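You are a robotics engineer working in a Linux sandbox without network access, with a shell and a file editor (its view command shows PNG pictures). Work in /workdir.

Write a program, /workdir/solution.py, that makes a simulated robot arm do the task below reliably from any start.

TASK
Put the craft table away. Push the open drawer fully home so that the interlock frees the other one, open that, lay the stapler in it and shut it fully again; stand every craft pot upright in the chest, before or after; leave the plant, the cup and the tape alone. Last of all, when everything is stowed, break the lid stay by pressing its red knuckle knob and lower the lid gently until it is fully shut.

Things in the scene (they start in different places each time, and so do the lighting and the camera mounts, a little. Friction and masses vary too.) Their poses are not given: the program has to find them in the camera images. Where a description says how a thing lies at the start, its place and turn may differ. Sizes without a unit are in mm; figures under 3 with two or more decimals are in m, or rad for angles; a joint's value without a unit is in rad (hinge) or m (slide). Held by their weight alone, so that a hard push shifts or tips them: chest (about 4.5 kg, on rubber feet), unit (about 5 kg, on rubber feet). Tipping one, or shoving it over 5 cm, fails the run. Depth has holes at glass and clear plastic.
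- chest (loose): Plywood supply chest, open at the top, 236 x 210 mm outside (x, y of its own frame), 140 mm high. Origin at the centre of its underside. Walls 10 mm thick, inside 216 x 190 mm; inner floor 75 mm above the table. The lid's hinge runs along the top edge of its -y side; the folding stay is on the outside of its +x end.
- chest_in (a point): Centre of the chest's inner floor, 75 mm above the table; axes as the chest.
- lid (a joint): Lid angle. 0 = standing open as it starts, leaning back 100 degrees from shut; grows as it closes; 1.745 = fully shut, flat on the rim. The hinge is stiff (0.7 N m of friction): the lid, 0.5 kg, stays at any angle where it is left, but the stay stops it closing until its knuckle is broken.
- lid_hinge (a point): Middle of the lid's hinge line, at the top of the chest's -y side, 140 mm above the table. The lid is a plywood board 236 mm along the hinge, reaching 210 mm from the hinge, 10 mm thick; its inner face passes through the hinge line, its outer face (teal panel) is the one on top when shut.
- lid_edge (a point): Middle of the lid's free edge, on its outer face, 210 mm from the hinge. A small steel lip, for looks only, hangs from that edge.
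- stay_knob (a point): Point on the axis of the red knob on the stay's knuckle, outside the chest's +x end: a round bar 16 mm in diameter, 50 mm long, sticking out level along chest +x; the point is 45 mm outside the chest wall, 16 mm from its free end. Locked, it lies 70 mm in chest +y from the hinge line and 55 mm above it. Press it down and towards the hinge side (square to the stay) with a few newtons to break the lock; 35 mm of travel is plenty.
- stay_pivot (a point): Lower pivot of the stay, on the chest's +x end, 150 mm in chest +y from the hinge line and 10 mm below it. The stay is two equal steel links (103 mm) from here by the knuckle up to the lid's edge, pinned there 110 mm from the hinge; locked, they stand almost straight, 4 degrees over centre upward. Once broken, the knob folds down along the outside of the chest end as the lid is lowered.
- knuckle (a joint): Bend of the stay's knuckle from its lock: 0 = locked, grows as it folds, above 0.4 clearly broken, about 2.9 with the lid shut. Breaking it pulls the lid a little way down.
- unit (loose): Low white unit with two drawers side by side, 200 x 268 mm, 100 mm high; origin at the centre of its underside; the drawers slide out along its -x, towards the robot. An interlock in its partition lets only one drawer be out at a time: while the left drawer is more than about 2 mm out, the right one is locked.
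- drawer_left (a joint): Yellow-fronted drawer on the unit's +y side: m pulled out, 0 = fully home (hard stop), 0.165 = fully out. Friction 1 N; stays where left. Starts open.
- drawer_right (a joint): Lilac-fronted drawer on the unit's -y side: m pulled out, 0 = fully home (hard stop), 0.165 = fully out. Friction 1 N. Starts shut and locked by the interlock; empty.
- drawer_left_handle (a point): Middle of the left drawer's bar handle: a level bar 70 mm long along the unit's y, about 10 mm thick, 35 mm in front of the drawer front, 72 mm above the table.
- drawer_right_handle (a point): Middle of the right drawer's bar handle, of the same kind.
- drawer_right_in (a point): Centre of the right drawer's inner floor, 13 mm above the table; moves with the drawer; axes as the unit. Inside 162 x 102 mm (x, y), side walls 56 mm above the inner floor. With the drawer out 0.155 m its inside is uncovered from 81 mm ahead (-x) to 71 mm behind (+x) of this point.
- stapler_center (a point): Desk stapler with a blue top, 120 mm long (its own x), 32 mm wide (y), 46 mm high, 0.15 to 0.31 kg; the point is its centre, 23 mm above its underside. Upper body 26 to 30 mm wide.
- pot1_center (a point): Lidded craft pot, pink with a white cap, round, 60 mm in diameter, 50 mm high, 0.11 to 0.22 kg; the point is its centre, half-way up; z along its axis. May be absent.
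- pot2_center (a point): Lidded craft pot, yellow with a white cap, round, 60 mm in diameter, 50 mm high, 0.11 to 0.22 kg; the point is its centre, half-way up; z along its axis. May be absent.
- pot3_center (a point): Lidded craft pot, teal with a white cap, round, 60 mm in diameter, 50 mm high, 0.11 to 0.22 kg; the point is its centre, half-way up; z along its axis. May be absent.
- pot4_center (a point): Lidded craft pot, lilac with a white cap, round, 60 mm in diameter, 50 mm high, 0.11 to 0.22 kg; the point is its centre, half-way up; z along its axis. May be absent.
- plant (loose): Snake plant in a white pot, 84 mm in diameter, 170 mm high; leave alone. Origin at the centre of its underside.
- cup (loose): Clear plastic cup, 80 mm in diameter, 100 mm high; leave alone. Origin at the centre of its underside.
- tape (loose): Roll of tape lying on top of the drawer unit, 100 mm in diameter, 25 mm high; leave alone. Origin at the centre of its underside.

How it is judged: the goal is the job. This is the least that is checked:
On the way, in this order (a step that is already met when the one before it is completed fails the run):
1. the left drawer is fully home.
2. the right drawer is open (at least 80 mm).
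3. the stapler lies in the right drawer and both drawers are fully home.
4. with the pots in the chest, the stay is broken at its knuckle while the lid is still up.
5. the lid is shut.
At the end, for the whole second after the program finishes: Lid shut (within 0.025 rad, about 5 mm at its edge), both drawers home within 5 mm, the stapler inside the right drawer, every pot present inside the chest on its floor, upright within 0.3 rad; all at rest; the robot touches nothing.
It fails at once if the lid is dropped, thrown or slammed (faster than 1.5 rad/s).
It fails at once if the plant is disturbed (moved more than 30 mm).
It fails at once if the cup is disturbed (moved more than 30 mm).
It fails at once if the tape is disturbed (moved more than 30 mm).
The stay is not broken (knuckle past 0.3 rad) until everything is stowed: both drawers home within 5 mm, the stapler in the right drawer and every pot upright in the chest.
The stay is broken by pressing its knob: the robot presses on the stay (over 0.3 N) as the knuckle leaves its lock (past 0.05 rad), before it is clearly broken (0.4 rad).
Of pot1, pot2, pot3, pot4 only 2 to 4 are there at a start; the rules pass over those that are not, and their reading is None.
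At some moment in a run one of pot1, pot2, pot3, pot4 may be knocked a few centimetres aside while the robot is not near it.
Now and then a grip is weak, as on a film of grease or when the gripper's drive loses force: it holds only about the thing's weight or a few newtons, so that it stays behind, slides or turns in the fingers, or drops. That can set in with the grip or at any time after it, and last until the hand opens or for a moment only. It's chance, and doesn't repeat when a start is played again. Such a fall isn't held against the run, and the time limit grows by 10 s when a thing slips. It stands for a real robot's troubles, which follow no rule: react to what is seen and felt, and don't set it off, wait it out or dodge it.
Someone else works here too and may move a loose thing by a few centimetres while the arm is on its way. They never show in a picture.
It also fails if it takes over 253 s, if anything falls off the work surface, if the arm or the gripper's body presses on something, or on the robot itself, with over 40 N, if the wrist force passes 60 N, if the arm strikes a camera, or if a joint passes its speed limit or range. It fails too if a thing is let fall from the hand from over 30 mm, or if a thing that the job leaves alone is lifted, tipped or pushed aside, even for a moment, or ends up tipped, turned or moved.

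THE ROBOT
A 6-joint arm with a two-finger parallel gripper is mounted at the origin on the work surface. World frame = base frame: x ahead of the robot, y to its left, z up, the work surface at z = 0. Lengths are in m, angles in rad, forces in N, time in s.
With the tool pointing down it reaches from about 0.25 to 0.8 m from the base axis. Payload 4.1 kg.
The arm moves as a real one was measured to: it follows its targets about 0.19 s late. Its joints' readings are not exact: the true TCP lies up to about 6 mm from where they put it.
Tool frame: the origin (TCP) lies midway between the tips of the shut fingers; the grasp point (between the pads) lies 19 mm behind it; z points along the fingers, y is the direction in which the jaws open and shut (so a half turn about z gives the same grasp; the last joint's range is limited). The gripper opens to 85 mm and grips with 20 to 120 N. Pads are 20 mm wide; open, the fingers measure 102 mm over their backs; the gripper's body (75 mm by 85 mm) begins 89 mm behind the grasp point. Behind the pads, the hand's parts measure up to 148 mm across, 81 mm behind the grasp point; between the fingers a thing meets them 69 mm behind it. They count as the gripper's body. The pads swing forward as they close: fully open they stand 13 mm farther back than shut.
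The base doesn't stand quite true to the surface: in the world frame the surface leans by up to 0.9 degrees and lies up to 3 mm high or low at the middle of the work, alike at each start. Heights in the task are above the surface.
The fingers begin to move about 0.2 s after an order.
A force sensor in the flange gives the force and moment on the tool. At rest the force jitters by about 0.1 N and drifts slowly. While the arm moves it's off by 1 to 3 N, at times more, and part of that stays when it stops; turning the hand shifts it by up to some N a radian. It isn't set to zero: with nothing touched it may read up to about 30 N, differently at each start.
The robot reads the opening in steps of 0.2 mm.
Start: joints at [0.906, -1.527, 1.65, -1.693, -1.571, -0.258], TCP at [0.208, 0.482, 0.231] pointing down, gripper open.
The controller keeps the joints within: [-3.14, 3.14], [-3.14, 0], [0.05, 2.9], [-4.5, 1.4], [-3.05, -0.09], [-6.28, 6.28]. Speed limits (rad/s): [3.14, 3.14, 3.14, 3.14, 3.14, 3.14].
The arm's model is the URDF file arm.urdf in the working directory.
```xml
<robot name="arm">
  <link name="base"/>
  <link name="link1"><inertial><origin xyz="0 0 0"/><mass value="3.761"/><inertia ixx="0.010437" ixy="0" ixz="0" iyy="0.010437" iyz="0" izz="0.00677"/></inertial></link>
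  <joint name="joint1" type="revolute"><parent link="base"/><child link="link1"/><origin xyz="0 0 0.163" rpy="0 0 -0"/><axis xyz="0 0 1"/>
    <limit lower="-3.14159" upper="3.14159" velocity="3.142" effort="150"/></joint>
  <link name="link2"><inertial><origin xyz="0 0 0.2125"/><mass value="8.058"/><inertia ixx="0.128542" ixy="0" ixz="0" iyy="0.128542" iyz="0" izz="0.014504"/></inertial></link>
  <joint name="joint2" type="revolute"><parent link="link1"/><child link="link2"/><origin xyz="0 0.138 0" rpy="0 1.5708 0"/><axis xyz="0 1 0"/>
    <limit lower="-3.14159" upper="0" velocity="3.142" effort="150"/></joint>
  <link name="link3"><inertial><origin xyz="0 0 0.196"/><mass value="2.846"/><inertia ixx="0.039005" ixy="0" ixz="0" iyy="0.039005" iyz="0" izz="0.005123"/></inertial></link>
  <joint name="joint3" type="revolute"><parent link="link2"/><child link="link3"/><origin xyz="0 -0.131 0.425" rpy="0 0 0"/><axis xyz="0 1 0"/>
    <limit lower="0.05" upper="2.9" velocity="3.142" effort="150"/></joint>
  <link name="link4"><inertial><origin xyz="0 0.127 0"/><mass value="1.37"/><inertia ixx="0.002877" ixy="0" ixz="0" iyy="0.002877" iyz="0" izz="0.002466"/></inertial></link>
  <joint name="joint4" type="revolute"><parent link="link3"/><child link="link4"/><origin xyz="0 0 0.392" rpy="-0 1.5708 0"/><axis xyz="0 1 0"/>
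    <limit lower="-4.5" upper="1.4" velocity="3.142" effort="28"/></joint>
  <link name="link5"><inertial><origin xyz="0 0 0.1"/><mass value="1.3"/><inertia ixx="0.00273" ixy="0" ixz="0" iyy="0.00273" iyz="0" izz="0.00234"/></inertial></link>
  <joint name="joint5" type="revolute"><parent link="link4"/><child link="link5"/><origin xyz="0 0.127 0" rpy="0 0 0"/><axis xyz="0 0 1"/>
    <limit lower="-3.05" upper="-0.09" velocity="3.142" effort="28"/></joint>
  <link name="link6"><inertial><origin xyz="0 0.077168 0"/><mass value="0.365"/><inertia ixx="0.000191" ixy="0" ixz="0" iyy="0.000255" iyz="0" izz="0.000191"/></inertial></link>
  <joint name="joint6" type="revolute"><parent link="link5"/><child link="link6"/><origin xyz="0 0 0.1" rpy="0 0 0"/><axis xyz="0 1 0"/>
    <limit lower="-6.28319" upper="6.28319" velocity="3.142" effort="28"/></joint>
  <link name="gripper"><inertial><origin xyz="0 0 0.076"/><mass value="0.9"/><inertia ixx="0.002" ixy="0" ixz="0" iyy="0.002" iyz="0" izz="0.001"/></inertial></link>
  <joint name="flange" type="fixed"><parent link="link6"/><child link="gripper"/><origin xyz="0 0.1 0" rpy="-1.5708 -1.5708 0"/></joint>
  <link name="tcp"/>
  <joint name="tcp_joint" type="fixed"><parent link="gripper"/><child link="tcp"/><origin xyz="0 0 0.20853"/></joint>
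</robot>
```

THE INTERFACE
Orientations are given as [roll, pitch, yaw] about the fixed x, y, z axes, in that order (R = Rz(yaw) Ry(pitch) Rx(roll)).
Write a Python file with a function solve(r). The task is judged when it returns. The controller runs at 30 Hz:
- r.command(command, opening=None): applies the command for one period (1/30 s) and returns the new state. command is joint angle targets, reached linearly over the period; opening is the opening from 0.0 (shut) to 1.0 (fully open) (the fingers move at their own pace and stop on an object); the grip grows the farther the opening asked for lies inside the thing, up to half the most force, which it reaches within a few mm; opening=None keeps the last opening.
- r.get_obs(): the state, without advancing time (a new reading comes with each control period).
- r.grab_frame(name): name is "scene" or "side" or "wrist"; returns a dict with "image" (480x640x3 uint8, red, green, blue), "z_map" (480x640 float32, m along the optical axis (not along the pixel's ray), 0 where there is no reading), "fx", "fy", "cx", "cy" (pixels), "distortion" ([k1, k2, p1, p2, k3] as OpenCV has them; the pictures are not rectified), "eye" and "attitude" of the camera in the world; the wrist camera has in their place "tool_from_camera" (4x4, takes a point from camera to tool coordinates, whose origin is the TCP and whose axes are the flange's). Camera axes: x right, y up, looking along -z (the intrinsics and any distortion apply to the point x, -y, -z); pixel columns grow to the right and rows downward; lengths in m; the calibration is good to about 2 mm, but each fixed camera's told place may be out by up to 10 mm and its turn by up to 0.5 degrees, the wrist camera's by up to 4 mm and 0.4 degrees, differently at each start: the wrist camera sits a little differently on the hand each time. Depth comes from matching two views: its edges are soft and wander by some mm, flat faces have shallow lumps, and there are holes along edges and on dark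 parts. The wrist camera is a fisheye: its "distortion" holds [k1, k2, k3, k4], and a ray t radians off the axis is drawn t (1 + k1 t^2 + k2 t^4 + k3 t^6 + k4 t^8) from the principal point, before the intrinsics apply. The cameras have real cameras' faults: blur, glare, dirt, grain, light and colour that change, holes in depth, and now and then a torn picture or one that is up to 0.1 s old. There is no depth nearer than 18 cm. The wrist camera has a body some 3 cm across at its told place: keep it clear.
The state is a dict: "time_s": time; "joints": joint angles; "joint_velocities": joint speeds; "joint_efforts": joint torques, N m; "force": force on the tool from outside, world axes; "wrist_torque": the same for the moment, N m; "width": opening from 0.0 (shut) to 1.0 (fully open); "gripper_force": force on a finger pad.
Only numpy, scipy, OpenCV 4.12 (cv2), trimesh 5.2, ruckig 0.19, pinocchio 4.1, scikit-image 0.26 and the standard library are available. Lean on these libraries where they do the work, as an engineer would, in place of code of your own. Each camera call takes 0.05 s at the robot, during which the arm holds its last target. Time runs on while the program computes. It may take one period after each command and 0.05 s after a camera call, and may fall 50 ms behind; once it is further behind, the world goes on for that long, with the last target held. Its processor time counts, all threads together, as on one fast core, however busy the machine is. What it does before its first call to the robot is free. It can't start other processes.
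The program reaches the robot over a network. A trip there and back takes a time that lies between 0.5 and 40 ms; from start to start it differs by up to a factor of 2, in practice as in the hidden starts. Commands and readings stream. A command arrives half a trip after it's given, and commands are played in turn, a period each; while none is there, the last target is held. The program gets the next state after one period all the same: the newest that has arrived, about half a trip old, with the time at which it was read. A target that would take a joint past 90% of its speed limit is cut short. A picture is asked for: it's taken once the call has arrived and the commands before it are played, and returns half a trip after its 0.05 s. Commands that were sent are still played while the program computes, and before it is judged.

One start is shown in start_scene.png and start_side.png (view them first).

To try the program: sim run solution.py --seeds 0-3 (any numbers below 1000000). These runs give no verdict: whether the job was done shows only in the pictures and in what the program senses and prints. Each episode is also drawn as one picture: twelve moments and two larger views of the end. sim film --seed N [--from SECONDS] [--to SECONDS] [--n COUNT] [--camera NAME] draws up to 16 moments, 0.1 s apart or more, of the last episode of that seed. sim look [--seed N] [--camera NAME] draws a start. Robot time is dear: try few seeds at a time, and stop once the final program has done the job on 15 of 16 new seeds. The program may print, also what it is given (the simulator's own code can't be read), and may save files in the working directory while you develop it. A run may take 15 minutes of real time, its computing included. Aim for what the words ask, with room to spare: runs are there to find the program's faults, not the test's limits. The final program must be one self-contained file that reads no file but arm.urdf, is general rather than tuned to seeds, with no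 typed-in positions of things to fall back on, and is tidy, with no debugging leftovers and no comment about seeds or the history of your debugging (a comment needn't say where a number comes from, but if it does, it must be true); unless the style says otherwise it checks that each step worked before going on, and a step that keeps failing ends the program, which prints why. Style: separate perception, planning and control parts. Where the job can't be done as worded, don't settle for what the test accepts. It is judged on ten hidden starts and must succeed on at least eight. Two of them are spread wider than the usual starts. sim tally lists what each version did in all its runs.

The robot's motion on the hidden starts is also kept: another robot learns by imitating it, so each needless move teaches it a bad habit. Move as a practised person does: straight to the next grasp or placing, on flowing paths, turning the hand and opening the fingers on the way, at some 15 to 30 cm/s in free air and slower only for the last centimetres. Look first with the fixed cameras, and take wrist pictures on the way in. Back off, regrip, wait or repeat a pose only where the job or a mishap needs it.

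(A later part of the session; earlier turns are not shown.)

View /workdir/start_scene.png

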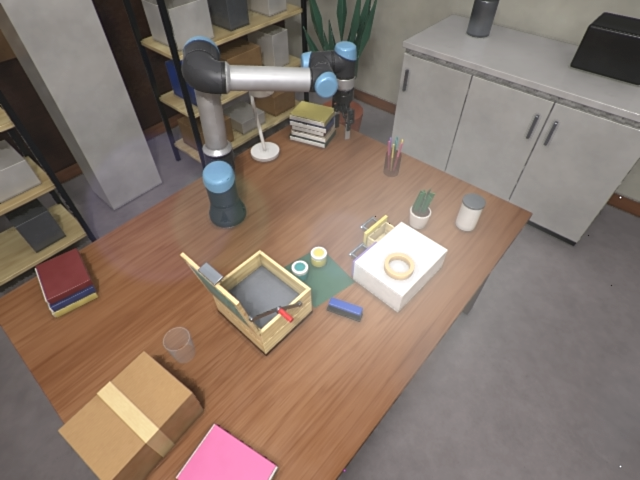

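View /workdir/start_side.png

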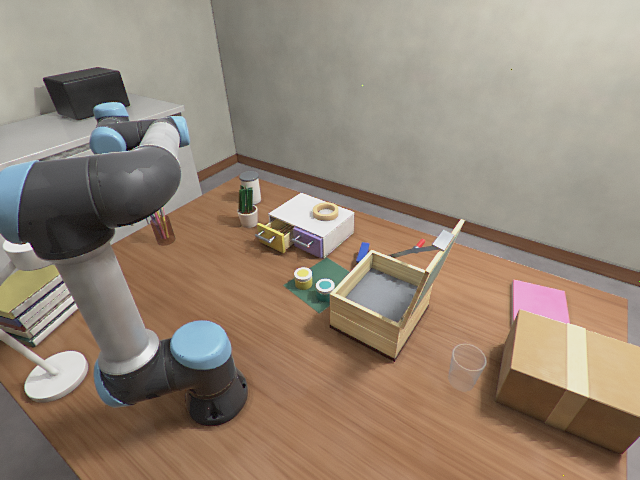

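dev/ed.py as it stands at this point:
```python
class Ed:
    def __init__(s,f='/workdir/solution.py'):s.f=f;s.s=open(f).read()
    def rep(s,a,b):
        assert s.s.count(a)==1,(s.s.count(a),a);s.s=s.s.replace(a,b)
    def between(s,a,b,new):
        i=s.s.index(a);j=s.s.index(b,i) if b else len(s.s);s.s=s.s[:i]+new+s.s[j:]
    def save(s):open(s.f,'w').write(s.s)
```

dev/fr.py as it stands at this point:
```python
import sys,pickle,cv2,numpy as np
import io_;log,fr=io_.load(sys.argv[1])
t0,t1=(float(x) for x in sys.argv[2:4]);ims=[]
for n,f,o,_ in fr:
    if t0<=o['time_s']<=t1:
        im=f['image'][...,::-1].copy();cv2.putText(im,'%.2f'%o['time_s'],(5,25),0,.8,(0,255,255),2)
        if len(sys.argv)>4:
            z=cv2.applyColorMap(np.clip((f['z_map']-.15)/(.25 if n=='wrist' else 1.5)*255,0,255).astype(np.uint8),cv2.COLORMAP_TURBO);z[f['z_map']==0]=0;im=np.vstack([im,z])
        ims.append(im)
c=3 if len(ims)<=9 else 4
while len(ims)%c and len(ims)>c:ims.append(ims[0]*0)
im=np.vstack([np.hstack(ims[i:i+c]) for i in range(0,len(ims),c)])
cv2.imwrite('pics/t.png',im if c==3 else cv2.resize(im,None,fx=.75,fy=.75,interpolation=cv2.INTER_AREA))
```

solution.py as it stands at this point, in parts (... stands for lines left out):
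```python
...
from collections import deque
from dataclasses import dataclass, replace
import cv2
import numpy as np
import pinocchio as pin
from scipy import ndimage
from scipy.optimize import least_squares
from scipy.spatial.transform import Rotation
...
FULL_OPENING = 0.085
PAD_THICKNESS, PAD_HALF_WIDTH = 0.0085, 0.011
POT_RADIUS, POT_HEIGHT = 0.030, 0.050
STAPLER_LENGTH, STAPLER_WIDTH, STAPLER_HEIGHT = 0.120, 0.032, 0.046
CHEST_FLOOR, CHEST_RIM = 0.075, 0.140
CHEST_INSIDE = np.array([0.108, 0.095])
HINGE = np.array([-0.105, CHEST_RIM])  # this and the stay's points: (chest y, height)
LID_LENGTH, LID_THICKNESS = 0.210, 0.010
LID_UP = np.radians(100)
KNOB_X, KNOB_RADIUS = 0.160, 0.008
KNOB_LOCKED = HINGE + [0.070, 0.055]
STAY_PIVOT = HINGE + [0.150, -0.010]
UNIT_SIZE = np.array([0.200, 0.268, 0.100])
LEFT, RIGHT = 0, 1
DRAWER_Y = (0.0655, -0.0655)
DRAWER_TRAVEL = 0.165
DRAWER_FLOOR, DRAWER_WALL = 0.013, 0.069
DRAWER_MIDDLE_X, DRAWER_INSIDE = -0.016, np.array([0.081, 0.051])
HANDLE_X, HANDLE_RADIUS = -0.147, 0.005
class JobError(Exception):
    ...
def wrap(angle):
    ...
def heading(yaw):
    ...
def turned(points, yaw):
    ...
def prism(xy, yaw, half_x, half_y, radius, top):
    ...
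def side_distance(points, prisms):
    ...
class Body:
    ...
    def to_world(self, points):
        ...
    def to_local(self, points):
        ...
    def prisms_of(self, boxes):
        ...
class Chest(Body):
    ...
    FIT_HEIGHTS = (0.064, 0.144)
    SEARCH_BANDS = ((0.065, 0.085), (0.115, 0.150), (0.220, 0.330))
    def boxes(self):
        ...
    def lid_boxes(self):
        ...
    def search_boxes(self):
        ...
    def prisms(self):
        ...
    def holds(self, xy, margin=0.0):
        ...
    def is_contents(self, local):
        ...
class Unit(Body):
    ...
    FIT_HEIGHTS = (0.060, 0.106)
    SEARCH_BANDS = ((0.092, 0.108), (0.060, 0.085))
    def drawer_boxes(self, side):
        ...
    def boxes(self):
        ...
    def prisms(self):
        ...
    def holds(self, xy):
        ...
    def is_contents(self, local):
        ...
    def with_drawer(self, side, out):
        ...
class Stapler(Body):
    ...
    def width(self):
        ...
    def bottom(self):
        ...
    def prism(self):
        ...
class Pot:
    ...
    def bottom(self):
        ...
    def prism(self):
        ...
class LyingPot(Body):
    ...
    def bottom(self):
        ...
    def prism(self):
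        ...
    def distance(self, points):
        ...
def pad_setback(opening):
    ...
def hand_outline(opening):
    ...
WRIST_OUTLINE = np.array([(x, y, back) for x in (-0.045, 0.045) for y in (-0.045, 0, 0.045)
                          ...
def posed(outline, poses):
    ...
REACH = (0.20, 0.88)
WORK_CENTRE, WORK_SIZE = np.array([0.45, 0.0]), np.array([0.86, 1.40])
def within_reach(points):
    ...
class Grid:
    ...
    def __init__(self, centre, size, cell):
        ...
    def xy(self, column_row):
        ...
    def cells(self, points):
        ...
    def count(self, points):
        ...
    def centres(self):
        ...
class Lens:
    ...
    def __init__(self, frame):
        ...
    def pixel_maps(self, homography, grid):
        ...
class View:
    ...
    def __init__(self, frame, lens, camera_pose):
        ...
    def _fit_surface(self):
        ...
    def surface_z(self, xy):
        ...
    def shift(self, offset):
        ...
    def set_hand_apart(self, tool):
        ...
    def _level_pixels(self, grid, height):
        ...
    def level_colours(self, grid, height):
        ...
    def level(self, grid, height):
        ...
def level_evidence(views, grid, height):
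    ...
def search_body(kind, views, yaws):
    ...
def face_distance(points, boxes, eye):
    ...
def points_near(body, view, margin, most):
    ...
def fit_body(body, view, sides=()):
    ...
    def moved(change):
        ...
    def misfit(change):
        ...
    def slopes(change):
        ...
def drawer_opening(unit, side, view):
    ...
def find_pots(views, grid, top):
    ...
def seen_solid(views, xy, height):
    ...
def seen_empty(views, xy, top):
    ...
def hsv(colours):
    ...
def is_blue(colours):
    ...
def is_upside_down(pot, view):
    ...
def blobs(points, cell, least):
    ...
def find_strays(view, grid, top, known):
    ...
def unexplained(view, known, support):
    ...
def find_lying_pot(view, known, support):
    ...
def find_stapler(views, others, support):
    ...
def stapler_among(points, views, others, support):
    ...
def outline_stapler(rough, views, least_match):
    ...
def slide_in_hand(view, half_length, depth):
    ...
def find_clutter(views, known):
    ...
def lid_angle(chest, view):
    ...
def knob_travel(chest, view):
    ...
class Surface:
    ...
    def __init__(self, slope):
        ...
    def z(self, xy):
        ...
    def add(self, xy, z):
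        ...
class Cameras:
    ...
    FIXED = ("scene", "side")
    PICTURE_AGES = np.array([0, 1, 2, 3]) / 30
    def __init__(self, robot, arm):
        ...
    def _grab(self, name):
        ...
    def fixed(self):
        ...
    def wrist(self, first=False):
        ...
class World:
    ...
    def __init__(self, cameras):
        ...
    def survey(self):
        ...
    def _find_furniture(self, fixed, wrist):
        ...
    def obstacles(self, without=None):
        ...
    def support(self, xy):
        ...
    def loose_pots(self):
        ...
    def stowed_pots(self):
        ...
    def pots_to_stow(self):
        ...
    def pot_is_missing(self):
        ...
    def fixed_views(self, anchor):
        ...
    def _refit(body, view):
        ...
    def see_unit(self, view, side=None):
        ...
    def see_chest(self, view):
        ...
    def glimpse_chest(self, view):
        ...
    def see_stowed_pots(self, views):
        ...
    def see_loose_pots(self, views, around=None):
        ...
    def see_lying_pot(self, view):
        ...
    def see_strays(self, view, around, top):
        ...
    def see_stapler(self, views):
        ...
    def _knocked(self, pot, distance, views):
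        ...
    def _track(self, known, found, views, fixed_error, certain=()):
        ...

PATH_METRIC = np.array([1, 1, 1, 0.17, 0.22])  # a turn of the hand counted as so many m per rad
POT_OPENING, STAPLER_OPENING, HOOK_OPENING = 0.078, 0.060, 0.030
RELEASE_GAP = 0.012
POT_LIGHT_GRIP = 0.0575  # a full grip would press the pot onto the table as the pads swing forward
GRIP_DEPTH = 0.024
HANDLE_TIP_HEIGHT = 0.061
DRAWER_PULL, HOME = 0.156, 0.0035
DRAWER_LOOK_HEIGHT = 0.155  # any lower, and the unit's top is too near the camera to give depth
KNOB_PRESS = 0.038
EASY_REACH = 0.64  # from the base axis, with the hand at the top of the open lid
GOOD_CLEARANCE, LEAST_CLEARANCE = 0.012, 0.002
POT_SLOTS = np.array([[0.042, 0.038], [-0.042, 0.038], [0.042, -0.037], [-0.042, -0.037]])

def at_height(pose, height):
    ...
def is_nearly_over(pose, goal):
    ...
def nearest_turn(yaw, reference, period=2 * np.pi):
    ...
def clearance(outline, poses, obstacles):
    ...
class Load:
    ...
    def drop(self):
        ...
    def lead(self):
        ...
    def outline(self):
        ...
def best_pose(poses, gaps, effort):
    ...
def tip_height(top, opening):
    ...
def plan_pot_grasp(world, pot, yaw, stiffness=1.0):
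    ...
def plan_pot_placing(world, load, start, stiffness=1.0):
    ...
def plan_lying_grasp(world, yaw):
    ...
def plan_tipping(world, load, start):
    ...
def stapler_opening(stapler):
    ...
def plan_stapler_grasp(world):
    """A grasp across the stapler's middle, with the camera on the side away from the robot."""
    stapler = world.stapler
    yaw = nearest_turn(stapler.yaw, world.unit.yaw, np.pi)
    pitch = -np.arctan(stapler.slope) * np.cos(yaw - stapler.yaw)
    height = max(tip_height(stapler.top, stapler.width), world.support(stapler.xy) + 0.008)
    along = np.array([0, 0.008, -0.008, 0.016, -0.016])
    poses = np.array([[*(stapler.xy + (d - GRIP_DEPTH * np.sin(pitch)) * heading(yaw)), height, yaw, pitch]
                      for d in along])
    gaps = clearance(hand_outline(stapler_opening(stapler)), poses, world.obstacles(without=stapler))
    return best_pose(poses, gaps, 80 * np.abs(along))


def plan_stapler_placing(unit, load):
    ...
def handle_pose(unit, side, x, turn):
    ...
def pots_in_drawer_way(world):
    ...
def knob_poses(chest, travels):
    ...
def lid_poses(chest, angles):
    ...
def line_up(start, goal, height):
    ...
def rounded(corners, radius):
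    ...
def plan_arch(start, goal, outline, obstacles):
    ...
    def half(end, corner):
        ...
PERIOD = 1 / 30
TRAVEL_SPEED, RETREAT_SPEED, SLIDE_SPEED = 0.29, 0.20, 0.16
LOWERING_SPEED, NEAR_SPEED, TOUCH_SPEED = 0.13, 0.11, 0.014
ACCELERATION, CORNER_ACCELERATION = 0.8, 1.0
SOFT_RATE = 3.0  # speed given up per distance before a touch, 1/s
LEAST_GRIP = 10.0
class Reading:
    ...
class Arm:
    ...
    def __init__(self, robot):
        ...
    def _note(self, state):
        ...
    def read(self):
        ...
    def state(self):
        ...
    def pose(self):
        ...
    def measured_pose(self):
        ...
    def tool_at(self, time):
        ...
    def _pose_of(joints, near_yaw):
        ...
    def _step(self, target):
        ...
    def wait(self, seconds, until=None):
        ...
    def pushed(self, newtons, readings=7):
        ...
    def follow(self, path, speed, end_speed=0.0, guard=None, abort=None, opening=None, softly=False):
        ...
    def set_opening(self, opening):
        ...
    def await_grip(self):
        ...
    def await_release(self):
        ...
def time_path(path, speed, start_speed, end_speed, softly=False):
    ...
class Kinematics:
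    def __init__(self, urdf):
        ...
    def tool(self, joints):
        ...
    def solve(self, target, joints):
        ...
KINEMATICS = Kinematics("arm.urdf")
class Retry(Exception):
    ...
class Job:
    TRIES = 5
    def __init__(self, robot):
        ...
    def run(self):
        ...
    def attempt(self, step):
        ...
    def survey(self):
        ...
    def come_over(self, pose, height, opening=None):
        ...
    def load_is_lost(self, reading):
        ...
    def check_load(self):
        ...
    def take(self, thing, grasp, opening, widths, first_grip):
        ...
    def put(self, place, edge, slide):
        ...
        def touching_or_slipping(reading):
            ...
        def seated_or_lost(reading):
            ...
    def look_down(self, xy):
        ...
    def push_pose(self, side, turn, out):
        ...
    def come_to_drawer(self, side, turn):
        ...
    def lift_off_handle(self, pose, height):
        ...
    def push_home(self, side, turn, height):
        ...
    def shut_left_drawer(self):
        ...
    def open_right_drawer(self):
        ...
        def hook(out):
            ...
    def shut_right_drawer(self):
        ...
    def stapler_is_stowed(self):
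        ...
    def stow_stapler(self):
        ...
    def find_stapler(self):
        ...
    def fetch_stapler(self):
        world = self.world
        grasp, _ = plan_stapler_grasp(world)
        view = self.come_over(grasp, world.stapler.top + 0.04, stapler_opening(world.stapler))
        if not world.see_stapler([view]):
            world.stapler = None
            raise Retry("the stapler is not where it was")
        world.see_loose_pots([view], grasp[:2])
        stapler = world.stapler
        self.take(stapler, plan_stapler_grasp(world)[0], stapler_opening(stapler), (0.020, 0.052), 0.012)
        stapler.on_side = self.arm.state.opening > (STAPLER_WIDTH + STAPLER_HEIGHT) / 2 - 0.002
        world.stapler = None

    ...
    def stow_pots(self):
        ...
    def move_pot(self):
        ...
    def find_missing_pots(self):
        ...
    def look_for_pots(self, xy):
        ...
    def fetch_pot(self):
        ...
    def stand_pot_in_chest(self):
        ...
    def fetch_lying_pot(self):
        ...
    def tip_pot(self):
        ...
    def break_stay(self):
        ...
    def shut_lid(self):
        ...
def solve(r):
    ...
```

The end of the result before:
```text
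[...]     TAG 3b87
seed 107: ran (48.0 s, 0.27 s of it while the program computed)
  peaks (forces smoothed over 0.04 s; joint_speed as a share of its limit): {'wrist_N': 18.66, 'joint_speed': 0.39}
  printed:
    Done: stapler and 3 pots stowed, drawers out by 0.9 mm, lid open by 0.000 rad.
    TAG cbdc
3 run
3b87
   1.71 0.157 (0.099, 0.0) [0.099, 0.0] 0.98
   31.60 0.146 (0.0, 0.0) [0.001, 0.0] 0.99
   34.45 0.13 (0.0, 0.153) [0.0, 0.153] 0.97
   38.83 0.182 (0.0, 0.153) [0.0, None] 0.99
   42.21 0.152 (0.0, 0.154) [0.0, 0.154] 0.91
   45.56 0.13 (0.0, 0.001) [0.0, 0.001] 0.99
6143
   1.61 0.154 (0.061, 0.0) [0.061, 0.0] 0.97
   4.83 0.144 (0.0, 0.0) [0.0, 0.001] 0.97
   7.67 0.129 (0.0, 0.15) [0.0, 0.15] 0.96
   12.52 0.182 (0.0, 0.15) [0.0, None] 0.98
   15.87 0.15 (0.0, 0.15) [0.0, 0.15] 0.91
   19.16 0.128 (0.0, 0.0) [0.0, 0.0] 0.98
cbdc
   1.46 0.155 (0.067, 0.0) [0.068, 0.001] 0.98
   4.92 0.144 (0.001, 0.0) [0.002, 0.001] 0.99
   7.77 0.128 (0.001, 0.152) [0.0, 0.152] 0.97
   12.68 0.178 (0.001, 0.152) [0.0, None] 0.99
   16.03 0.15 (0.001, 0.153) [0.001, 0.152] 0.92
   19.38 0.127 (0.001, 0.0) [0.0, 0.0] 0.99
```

```bash
cd /workdir/dev; python - <<'E'
from ed import Ed
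e=Ed()
e.rep("0.156, 0.0035","0.156, 0.0045")
e.rep('''        stapler = world.stapler
        self.take(stapler, plan_stapler_grasp(world)[0], stapler''','''        stapler, (grasp, gap) = world.stapler, plan_stapler_grasp(world)
        if gap < LEAST_CLEARANCE and world.loose_pots():
            self.arm.wait(PERIOD)
            self.stow_pots()
            raise Retry("the pots had to be cleared away first")
        self.take(stapler, grasp, stapler''')
e.save()
E
cd ..; sed -n 1,/^class\ Grid/p solution.py | head -120; awk 'length>120' solution.py; grep -n -i 'debug\|DBG\|seed' solution.py; python - <<'E'
import ast,re
s=open('/workdir/solution.py').read();t=ast.parse(s)
names={n.name for n in ast.walk(t) if isinstance(n,(ast.FunctionDef,ast.ClassDef))}|{x.id for n in t.body if isinstance(n,ast.Assign) for x in ast.walk(n.targets[0]) if isinstance(x,ast.Name)}
print([n for n in names if len(re.findall(r'\b'+n+r'\b',s))<2])
E
sim run solution.py --seeds 200-207 | grep -v drawn
```

```text
"""Put the craft table away: stapler into the drawer, pots into the chest, lid shut.

Parts: geometry (the shapes of things and of the hand), perception (pictures to a
world model), planning (grasps, placings, paths), control (the arm) and the job.

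Heights are above the work surface unless called z. A hand pose is
[x, y, height, yaw, pitch]: yaw is the heading of the tool's x axis (the camera
side), pitch leans the hand about the jaw axis towards that side.
"""
from collections import deque
from dataclasses import dataclass, replace

import cv2
import numpy as np
import pinocchio as pin
from scipy import ndimage
from scipy.optimize import least_squares
from scipy.spatial.transform import Rotation

cv2.setNumThreads(1)

# =============================================================================
# Geometry
# =============================================================================

FULL_OPENING = 0.085
PAD_THICKNESS, PAD_HALF_WIDTH = 0.0085, 0.011

POT_RADIUS, POT_HEIGHT = 0.030, 0.050
STAPLER_LENGTH, STAPLER_WIDTH, STAPLER_HEIGHT = 0.120, 0.032, 0.046

CHEST_FLOOR, CHEST_RIM = 0.075, 0.140
CHEST_INSIDE = np.array([0.108, 0.095])
HINGE = np.array([-0.105, CHEST_RIM])  # this and the stay's points: (chest y, height)
LID_LENGTH, LID_THICKNESS = 0.210, 0.010
LID_UP = np.radians(100)
KNOB_X, KNOB_RADIUS = 0.160, 0.008
KNOB_LOCKED = HINGE + [0.070, 0.055]
STAY_PIVOT = HINGE + [0.150, -0.010]

UNIT_SIZE = np.array([0.200, 0.268, 0.100])
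LEFT, RIGHT = 0, 1
DRAWER_Y = (0.0655, -0.0655)
DRAWER_TRAVEL = 0.165
DRAWER_FLOOR, DRAWER_WALL = 0.013, 0.069
DRAWER_MIDDLE_X, DRAWER_INSIDE = -0.016, np.array([0.081, 0.051])
HANDLE_X, HANDLE_RADIUS = -0.147, 0.005


class JobError(Exception):
    """A step could not be done."""


def wrap(angle):
    return (angle + np.pi) % (2 * np.pi) - np.pi


def heading(yaw):
    return np.array([np.cos(yaw), np.sin(yaw)])


def turned(points, yaw):
    """Points (..., 2 or 3) turned about the vertical."""
    out = np.array(points, dtype=float)
    c, s = np.cos(yaw), np.sin(yaw)
    out[..., :2] = out[..., :2] @ np.array([[c, s], [-s, c]])
    return out


def prism(xy, yaw, half_x, half_y, radius, top):
    """An obstacle: a rectangle, grown by a radius, standing on the surface."""
    return np.array([xy[0], xy[1], yaw, half_x, half_y, radius, top])


def side_distance(points, prisms):
    """Level distance (..., prisms) from points to the outlines of prisms, negative inside."""
    x, y, yaw, half_x, half_y, radius, _ = np.asarray(prisms, np.float32).reshape(-1, 7).T
    points = np.asarray(points, np.float32)
    dx, dy = points[..., :1] - x, points[..., 1:2] - y
    u = np.abs(dx * np.cos(yaw) + dy * np.sin(yaw)) - half_x
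    v = np.abs(dy * np.cos(yaw) - dx * np.sin(yaw)) - half_y
    outside = np.sqrt(np.maximum(u, 0) ** 2 + np.maximum(v, 0) ** 2)
    return outside + np.minimum(np.maximum(u, v), 0) - radius


@dataclass(eq=False)
class Body:
    """A thing standing on the surface, with a frame of its own."""
    xy: np.ndarray
    yaw: float

    def to_world(self, points):
        out = turned(points, self.yaw)
        out[..., :2] += self.xy
        return out

    def to_local(self, points):
        out = np.array(points, dtype=float)
        out[..., :2] -= self.xy
        return turned(out, -self.yaw)

    def prisms_of(self, boxes):
        """Boxes (x0, x1, y0, y1, bottom, top) of the body's frame as obstacles."""
        return [prism(self.to_world([(x0 + x1) / 2, (y0 + y1) / 2]), self.yaw,
                      (x1 - x0) / 2, (y1 - y0) / 2, 0, top) for x0, x1, y0, y1, _, top in boxes]


@dataclass(eq=False)
class Chest(Body):
    lid: float = LID_UP

    FIT_HEIGHTS = (0.064, 0.144)
    SEARCH_BANDS = ((0.065, 0.085), (0.115, 0.150), (0.220, 0.330))

    def boxes(self):
        x, y = CHEST_INSIDE
        wall = 0.010
        return [(-x, x, -y, y, CHEST_FLOOR, CHEST_FLOOR),
                (-x - wall, x + wall, y, y + wall, 0, CHEST_RIM),
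                (-x - wall, x + wall, -y - wall, -y, 0, CHEST_RIM),
[]
seed 200: ran (54.58 s, 0.17 s of it while the program computed)
  peaks (forces smoothed over 0.04 s; joint_speed as a share of its limit): {'wrist_N': 20.85, 'joint_speed': 0.38}
  printed:
    Done: stapler and 4 pots stowed, drawers out by 1.0 mm, lid open by 0.000 rad.
seed 201: ran (55.73 s, 0.18 s of it while the program computed)
  peaks (forces smoothed over 0.04 s; joint_speed as a share of its limit): {'wrist_N': 21.75, 'joint_speed': 0.38}; upsets: ['pot3 knocked at 9.7 s']
  printed:
    Done: stapler and 4 pots stowed, drawers out by 0.0 mm, lid open by 0.000 rad.
seed 202: ran (56.91 s, 0.16 s of it while the program computed)
  peaks (forces smoothed over 0.04 s; joint_speed as a share of its limit): {'wrist_N': 25.31, 'joint_speed': 0.38}; upsets: ['pot1 knocked at 30.3 s']
  printed:
    Done: stapler and 4 pots stowed, drawers out by 0.1 mm, lid open by 0.000 rad.
seed 203: ran (57.33 s, 0.14 s of it while the program computed)
  peaks (forces smoothed over 0.04 s; joint_speed as a share of its limit): {'wrist_N': 21.89, 'joint_speed': 0.42}; upsets: ['pot4 knocked at 13.2 s', 'chest was moved 23 mm at 24.4 s']
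  printed:
    Done: stapler and 4 pots stowed, drawers out by 0.1 mm, lid open by 0.000 rad.
seed 204: ran (54.51 s, 0.16 s of it while the program computed)
  peaks (forces smoothed over 0.04 s; joint_speed as a share of its limit): {'wrist_N': 22.34, 'joint_speed': 0.38}; upsets: ['pot1 knocked at 22.8 s']
  printed:
    Done: stapler and 4 pots stowed, drawers out by 1.0 mm, lid open by 0.000 rad.
seed 205: ran (42.32 s, 0.16 s of it while the program computed)
  peaks (forces smoothed over 0.04 s; joint_speed as a share of its limit): {'wrist_N': 19.17, 'joint_speed': 0.39}; upsets: ['pot3 knocked at 12.2 s', 'chest was moved 21 mm at 23.7 s']
  printed:
    Done: stapler and 2 pots stowed, drawers out by 1.3 mm, lid open by 0.000 rad.
seed 206: ran (56.49 s, 0.23 s of it while the program computed)
  peaks (forces smoothed over 0.04 s; joint_speed as a share of its limit): {'wrist_N': 20.32, 'joint_speed': 0.38}; upsets: ['chest was moved 22 mm at 24.0 s']
  printed:
    Done: stapler and 4 pots stowed, drawers out by 3.3 mm, lid open by 0.000 rad.
seed 207: ran (49.83 s, 0.16 s of it while the program computed)
  peaks (forces smoothed over 0.04 s; joint_speed as a share of its limit): {'wrist_N': 24.85, 'joint_speed': 0.39}; upsets: ['chest was moved 16 mm at 23.2 s', 'pot3 knocked at 41.4 s']
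  printed:
    Done: stapler and 3 pots stowed, drawers out by 0.2 mm, lid open by 0.000 rad.
8 run
```

```bash
cd /workdir; sim run solution.py --seeds 208-215 | grep -v drawn; python - <<'E'
import cv2,glob,os,numpy as np
ims=[]
for s in range(200,216):
    f=max(glob.glob('pics/film_*_%d.png'%s),key=os.path.getmtime);im=cv2.imread(f)[675:];c=im[130:400,760:1200].copy();cv2.putText(c,str(s),(5,22),0,.7,(0,255,255),2);ims.append(c)
cv2.imwrite('pics/t.png',np.vstack([np.hstack(ims[i:i+4]) for i in range(0,16,4)]))
E
sim film --seed 206 --from 17.5 --to 20 --n 6 --camera wrist
```

View /workdir/pics/t.png

```text
seed 208: ran (55.48 s, 0.16 s of it while the program computed)
  peaks (forces smoothed over 0.04 s; joint_speed as a share of its limit): {'wrist_N': 19.86, 'joint_speed': 0.36}; upsets: ['pot1 knocked at 28.2 s']
  printed:
    Done: stapler and 4 pots stowed, drawers out by 0.9 mm, lid open by 0.000 rad.
seed 209: ran (54.66 s, 0.23 s of it while the program computed)
  peaks (forces smoothed over 0.04 s; joint_speed as a share of its limit): {'wrist_N': 20.36, 'joint_speed': 0.36}
  printed:
    Done: stapler and 4 pots stowed, drawers out by 2.2 mm, lid open by 0.000 rad.
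seed 210: ran (50.97 s, 0.16 s of it while the program computed)
  peaks (forces smoothed over 0.04 s; joint_speed as a share of its limit): {'wrist_N': 23.28, 'joint_speed': 0.47}; upsets: ['chest was moved 23 mm at 23.2 s', 'pot2 knocked at 41.1 s']
  printed:
    Done: stapler and 3 pots stowed, drawers out by 0.9 mm, lid open by 0.000 rad.
seed 211: ran (49.93 s, 0.13 s of it while the program computed)
  peaks (forces smoothed over 0.04 s; joint_speed as a share of its limit): {'wrist_N': 17.52, 'joint_speed': 0.35}; upsets: ['chest was moved 22 mm at 23.4 s', 'pot4 knocked at 25.3 s']
  printed:
    26.6 s, move_pot: it has moved
    Done: stapler and 3 pots stowed, drawers out by 1.7 mm, lid open by 0.000 rad.
seed 212: ran (57.8 s, 0.22 s of it while the program computed)
  peaks (forces smoothed over 0.04 s; joint_speed as a share of its limit): {'wrist_N': 19.11, 'joint_speed': 0.39}
  printed:
    Done: stapler and 4 pots stowed, drawers out by 1.9 mm, lid open by 0.000 rad.
seed 213: ran (57.33 s, 0.44 s of it while the program computed)
  peaks (forces smoothed over 0.04 s; joint_speed as a share of its limit): {'wrist_N': 22.08, 'joint_speed': 0.43}
  printed:
    Done: stapler and 4 pots stowed, drawers out by 1.1 mm, lid open by 0.000 rad.
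seed 214: ran (41.69 s, 0.27 s of it while the program computed)
  peaks (forces smoothed over 0.04 s; joint_speed as a share of its limit): {'wrist_N': 20.91, 'joint_speed': 0.53}; upsets: ['chest was moved 24 mm at 10.3 s', 'pot4 knocked at 19.7 s']
  printed:
    Done: stapler and 2 pots stowed, drawers out by 1.6 mm, lid open by 0.000 rad.
seed 215: ran (48.77 s, 0.17 s of it while the program computed)
  peaks (forces smoothed over 0.04 s; joint_speed as a share of its limit): {'wrist_N': 20.77, 'joint_speed': 0.39}; upsets: ['chest was moved 25 mm at 23.7 s']
  printed:
    Done: stapler and 3 pots stowed, drawers out by 0.8 mm, lid open by 0.000 rad.
8 run
picture: /workdir/pics/part_2_206.png
```

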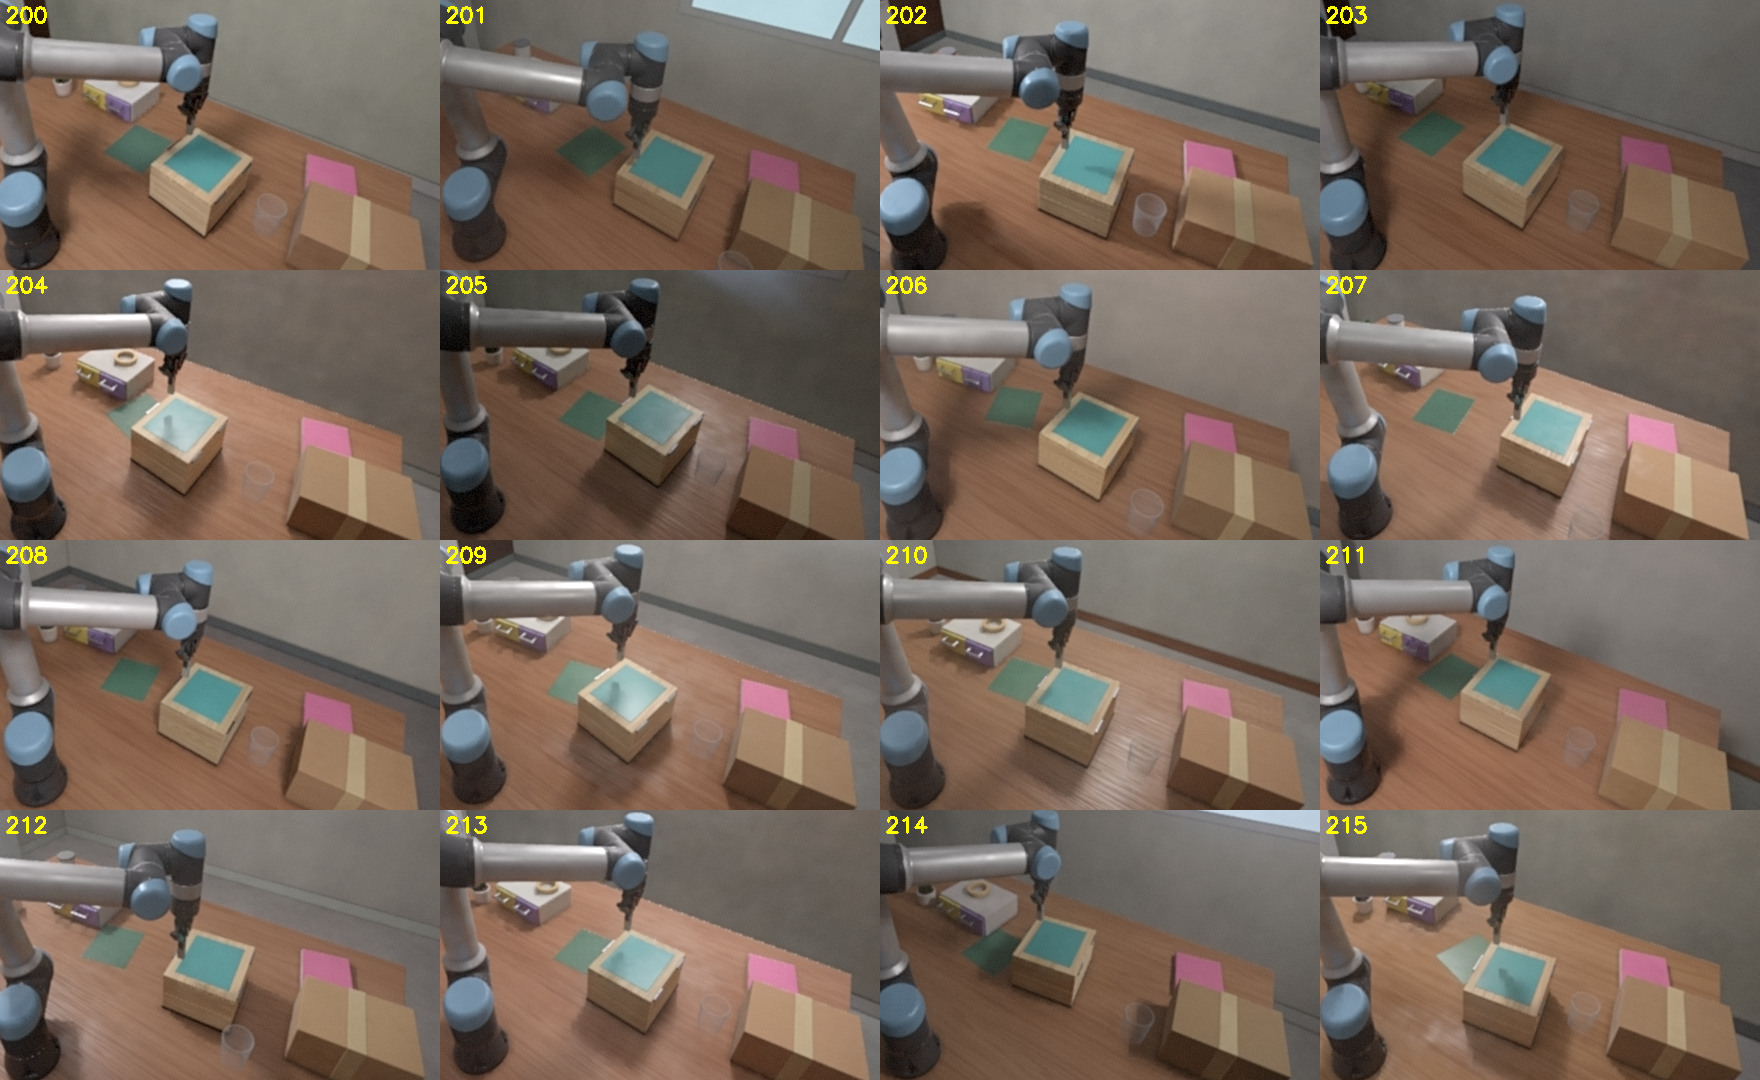

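View /workdir/pics/part_2_206.png

```bash
cd /workdir && sim tally | tail -60; python -c "import ast;ast.parse(open('solution.py').read())"; wc -l solution.py
```

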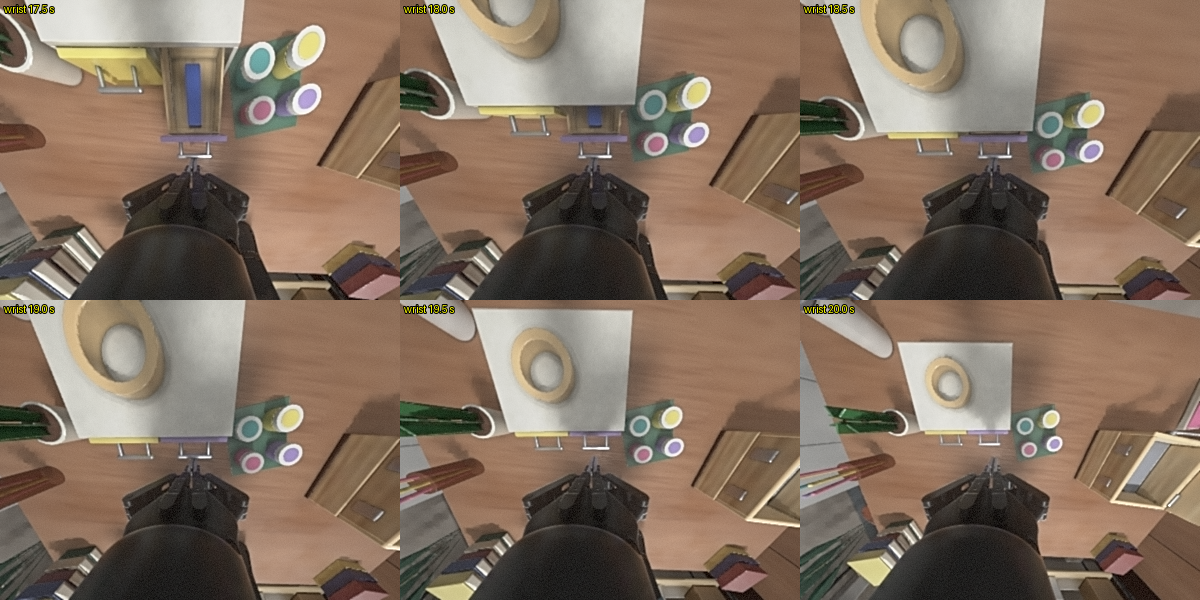

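```text
versions 1-2: 24 runs
version 3, dev/ex1.py: 1 runs, on seeds 4; peak wrist force 1 N, highest fall 0 mm, largest shift of a thing to be left alone 0 mm
version 4, dev/rec.py: 1 runs, on seeds 4; peak wrist force 22 N, highest fall 44 mm, largest shift of a thing to be left alone 0 mm
version 5, dev/rec.py: 9 runs, on seeds 0-8; peak wrist force 65 N, highest fall 0 mm, largest shift of a thing to be left alone 0 mm
version 6, dev/ex2.py: 1 runs, on seeds 2; peak wrist force 15 N, highest fall 0 mm, largest shift of a thing to be left alone 0 mm
version 7, dev/rec.py: 6 runs, on seeds 1-3,6-8; peak wrist force 32 N, highest fall 0 mm, largest shift of a thing to be left alone 0 mm
version 8, dev/rec.py: 8 runs, on seeds 9-16; peak wrist force 38 N, highest fall 0 mm, largest shift of a thing to be left alone 0 mm
version 9, dev/ex3.py: 1 runs, on seeds 10; peak wrist force 27 N, highest fall 5 mm, largest shift of a thing to be left alone 0 mm
version 10, dev/ex4.py: 1 runs, on seeds 11; peak wrist force 17 N, highest fall 13 mm, largest shift of a thing to be left alone 0 mm
version 11, dev/ex4.py: 1 runs, on seeds 11; peak wrist force 22 N, highest fall 13 mm, largest shift of a thing to be left alone 0 mm
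version 12, solution.py: 8 runs, on seeds 100-107; peak wrist force 26 N, highest fall 4 mm, largest shift of a thing to be left alone 0 mm
version 13, dev/rec.py: 4 runs, on seeds 105-107; peak wrist force 20 N, highest fall 0 mm, largest shift of a thing to be left alone 0 mm
version 14, solution.py as it stands: 16 runs, on seeds 200-215; peak wrist force 25 N, highest fall 0 mm, largest shift of a thing to be left alone 0 mm
1840 solution.py
```

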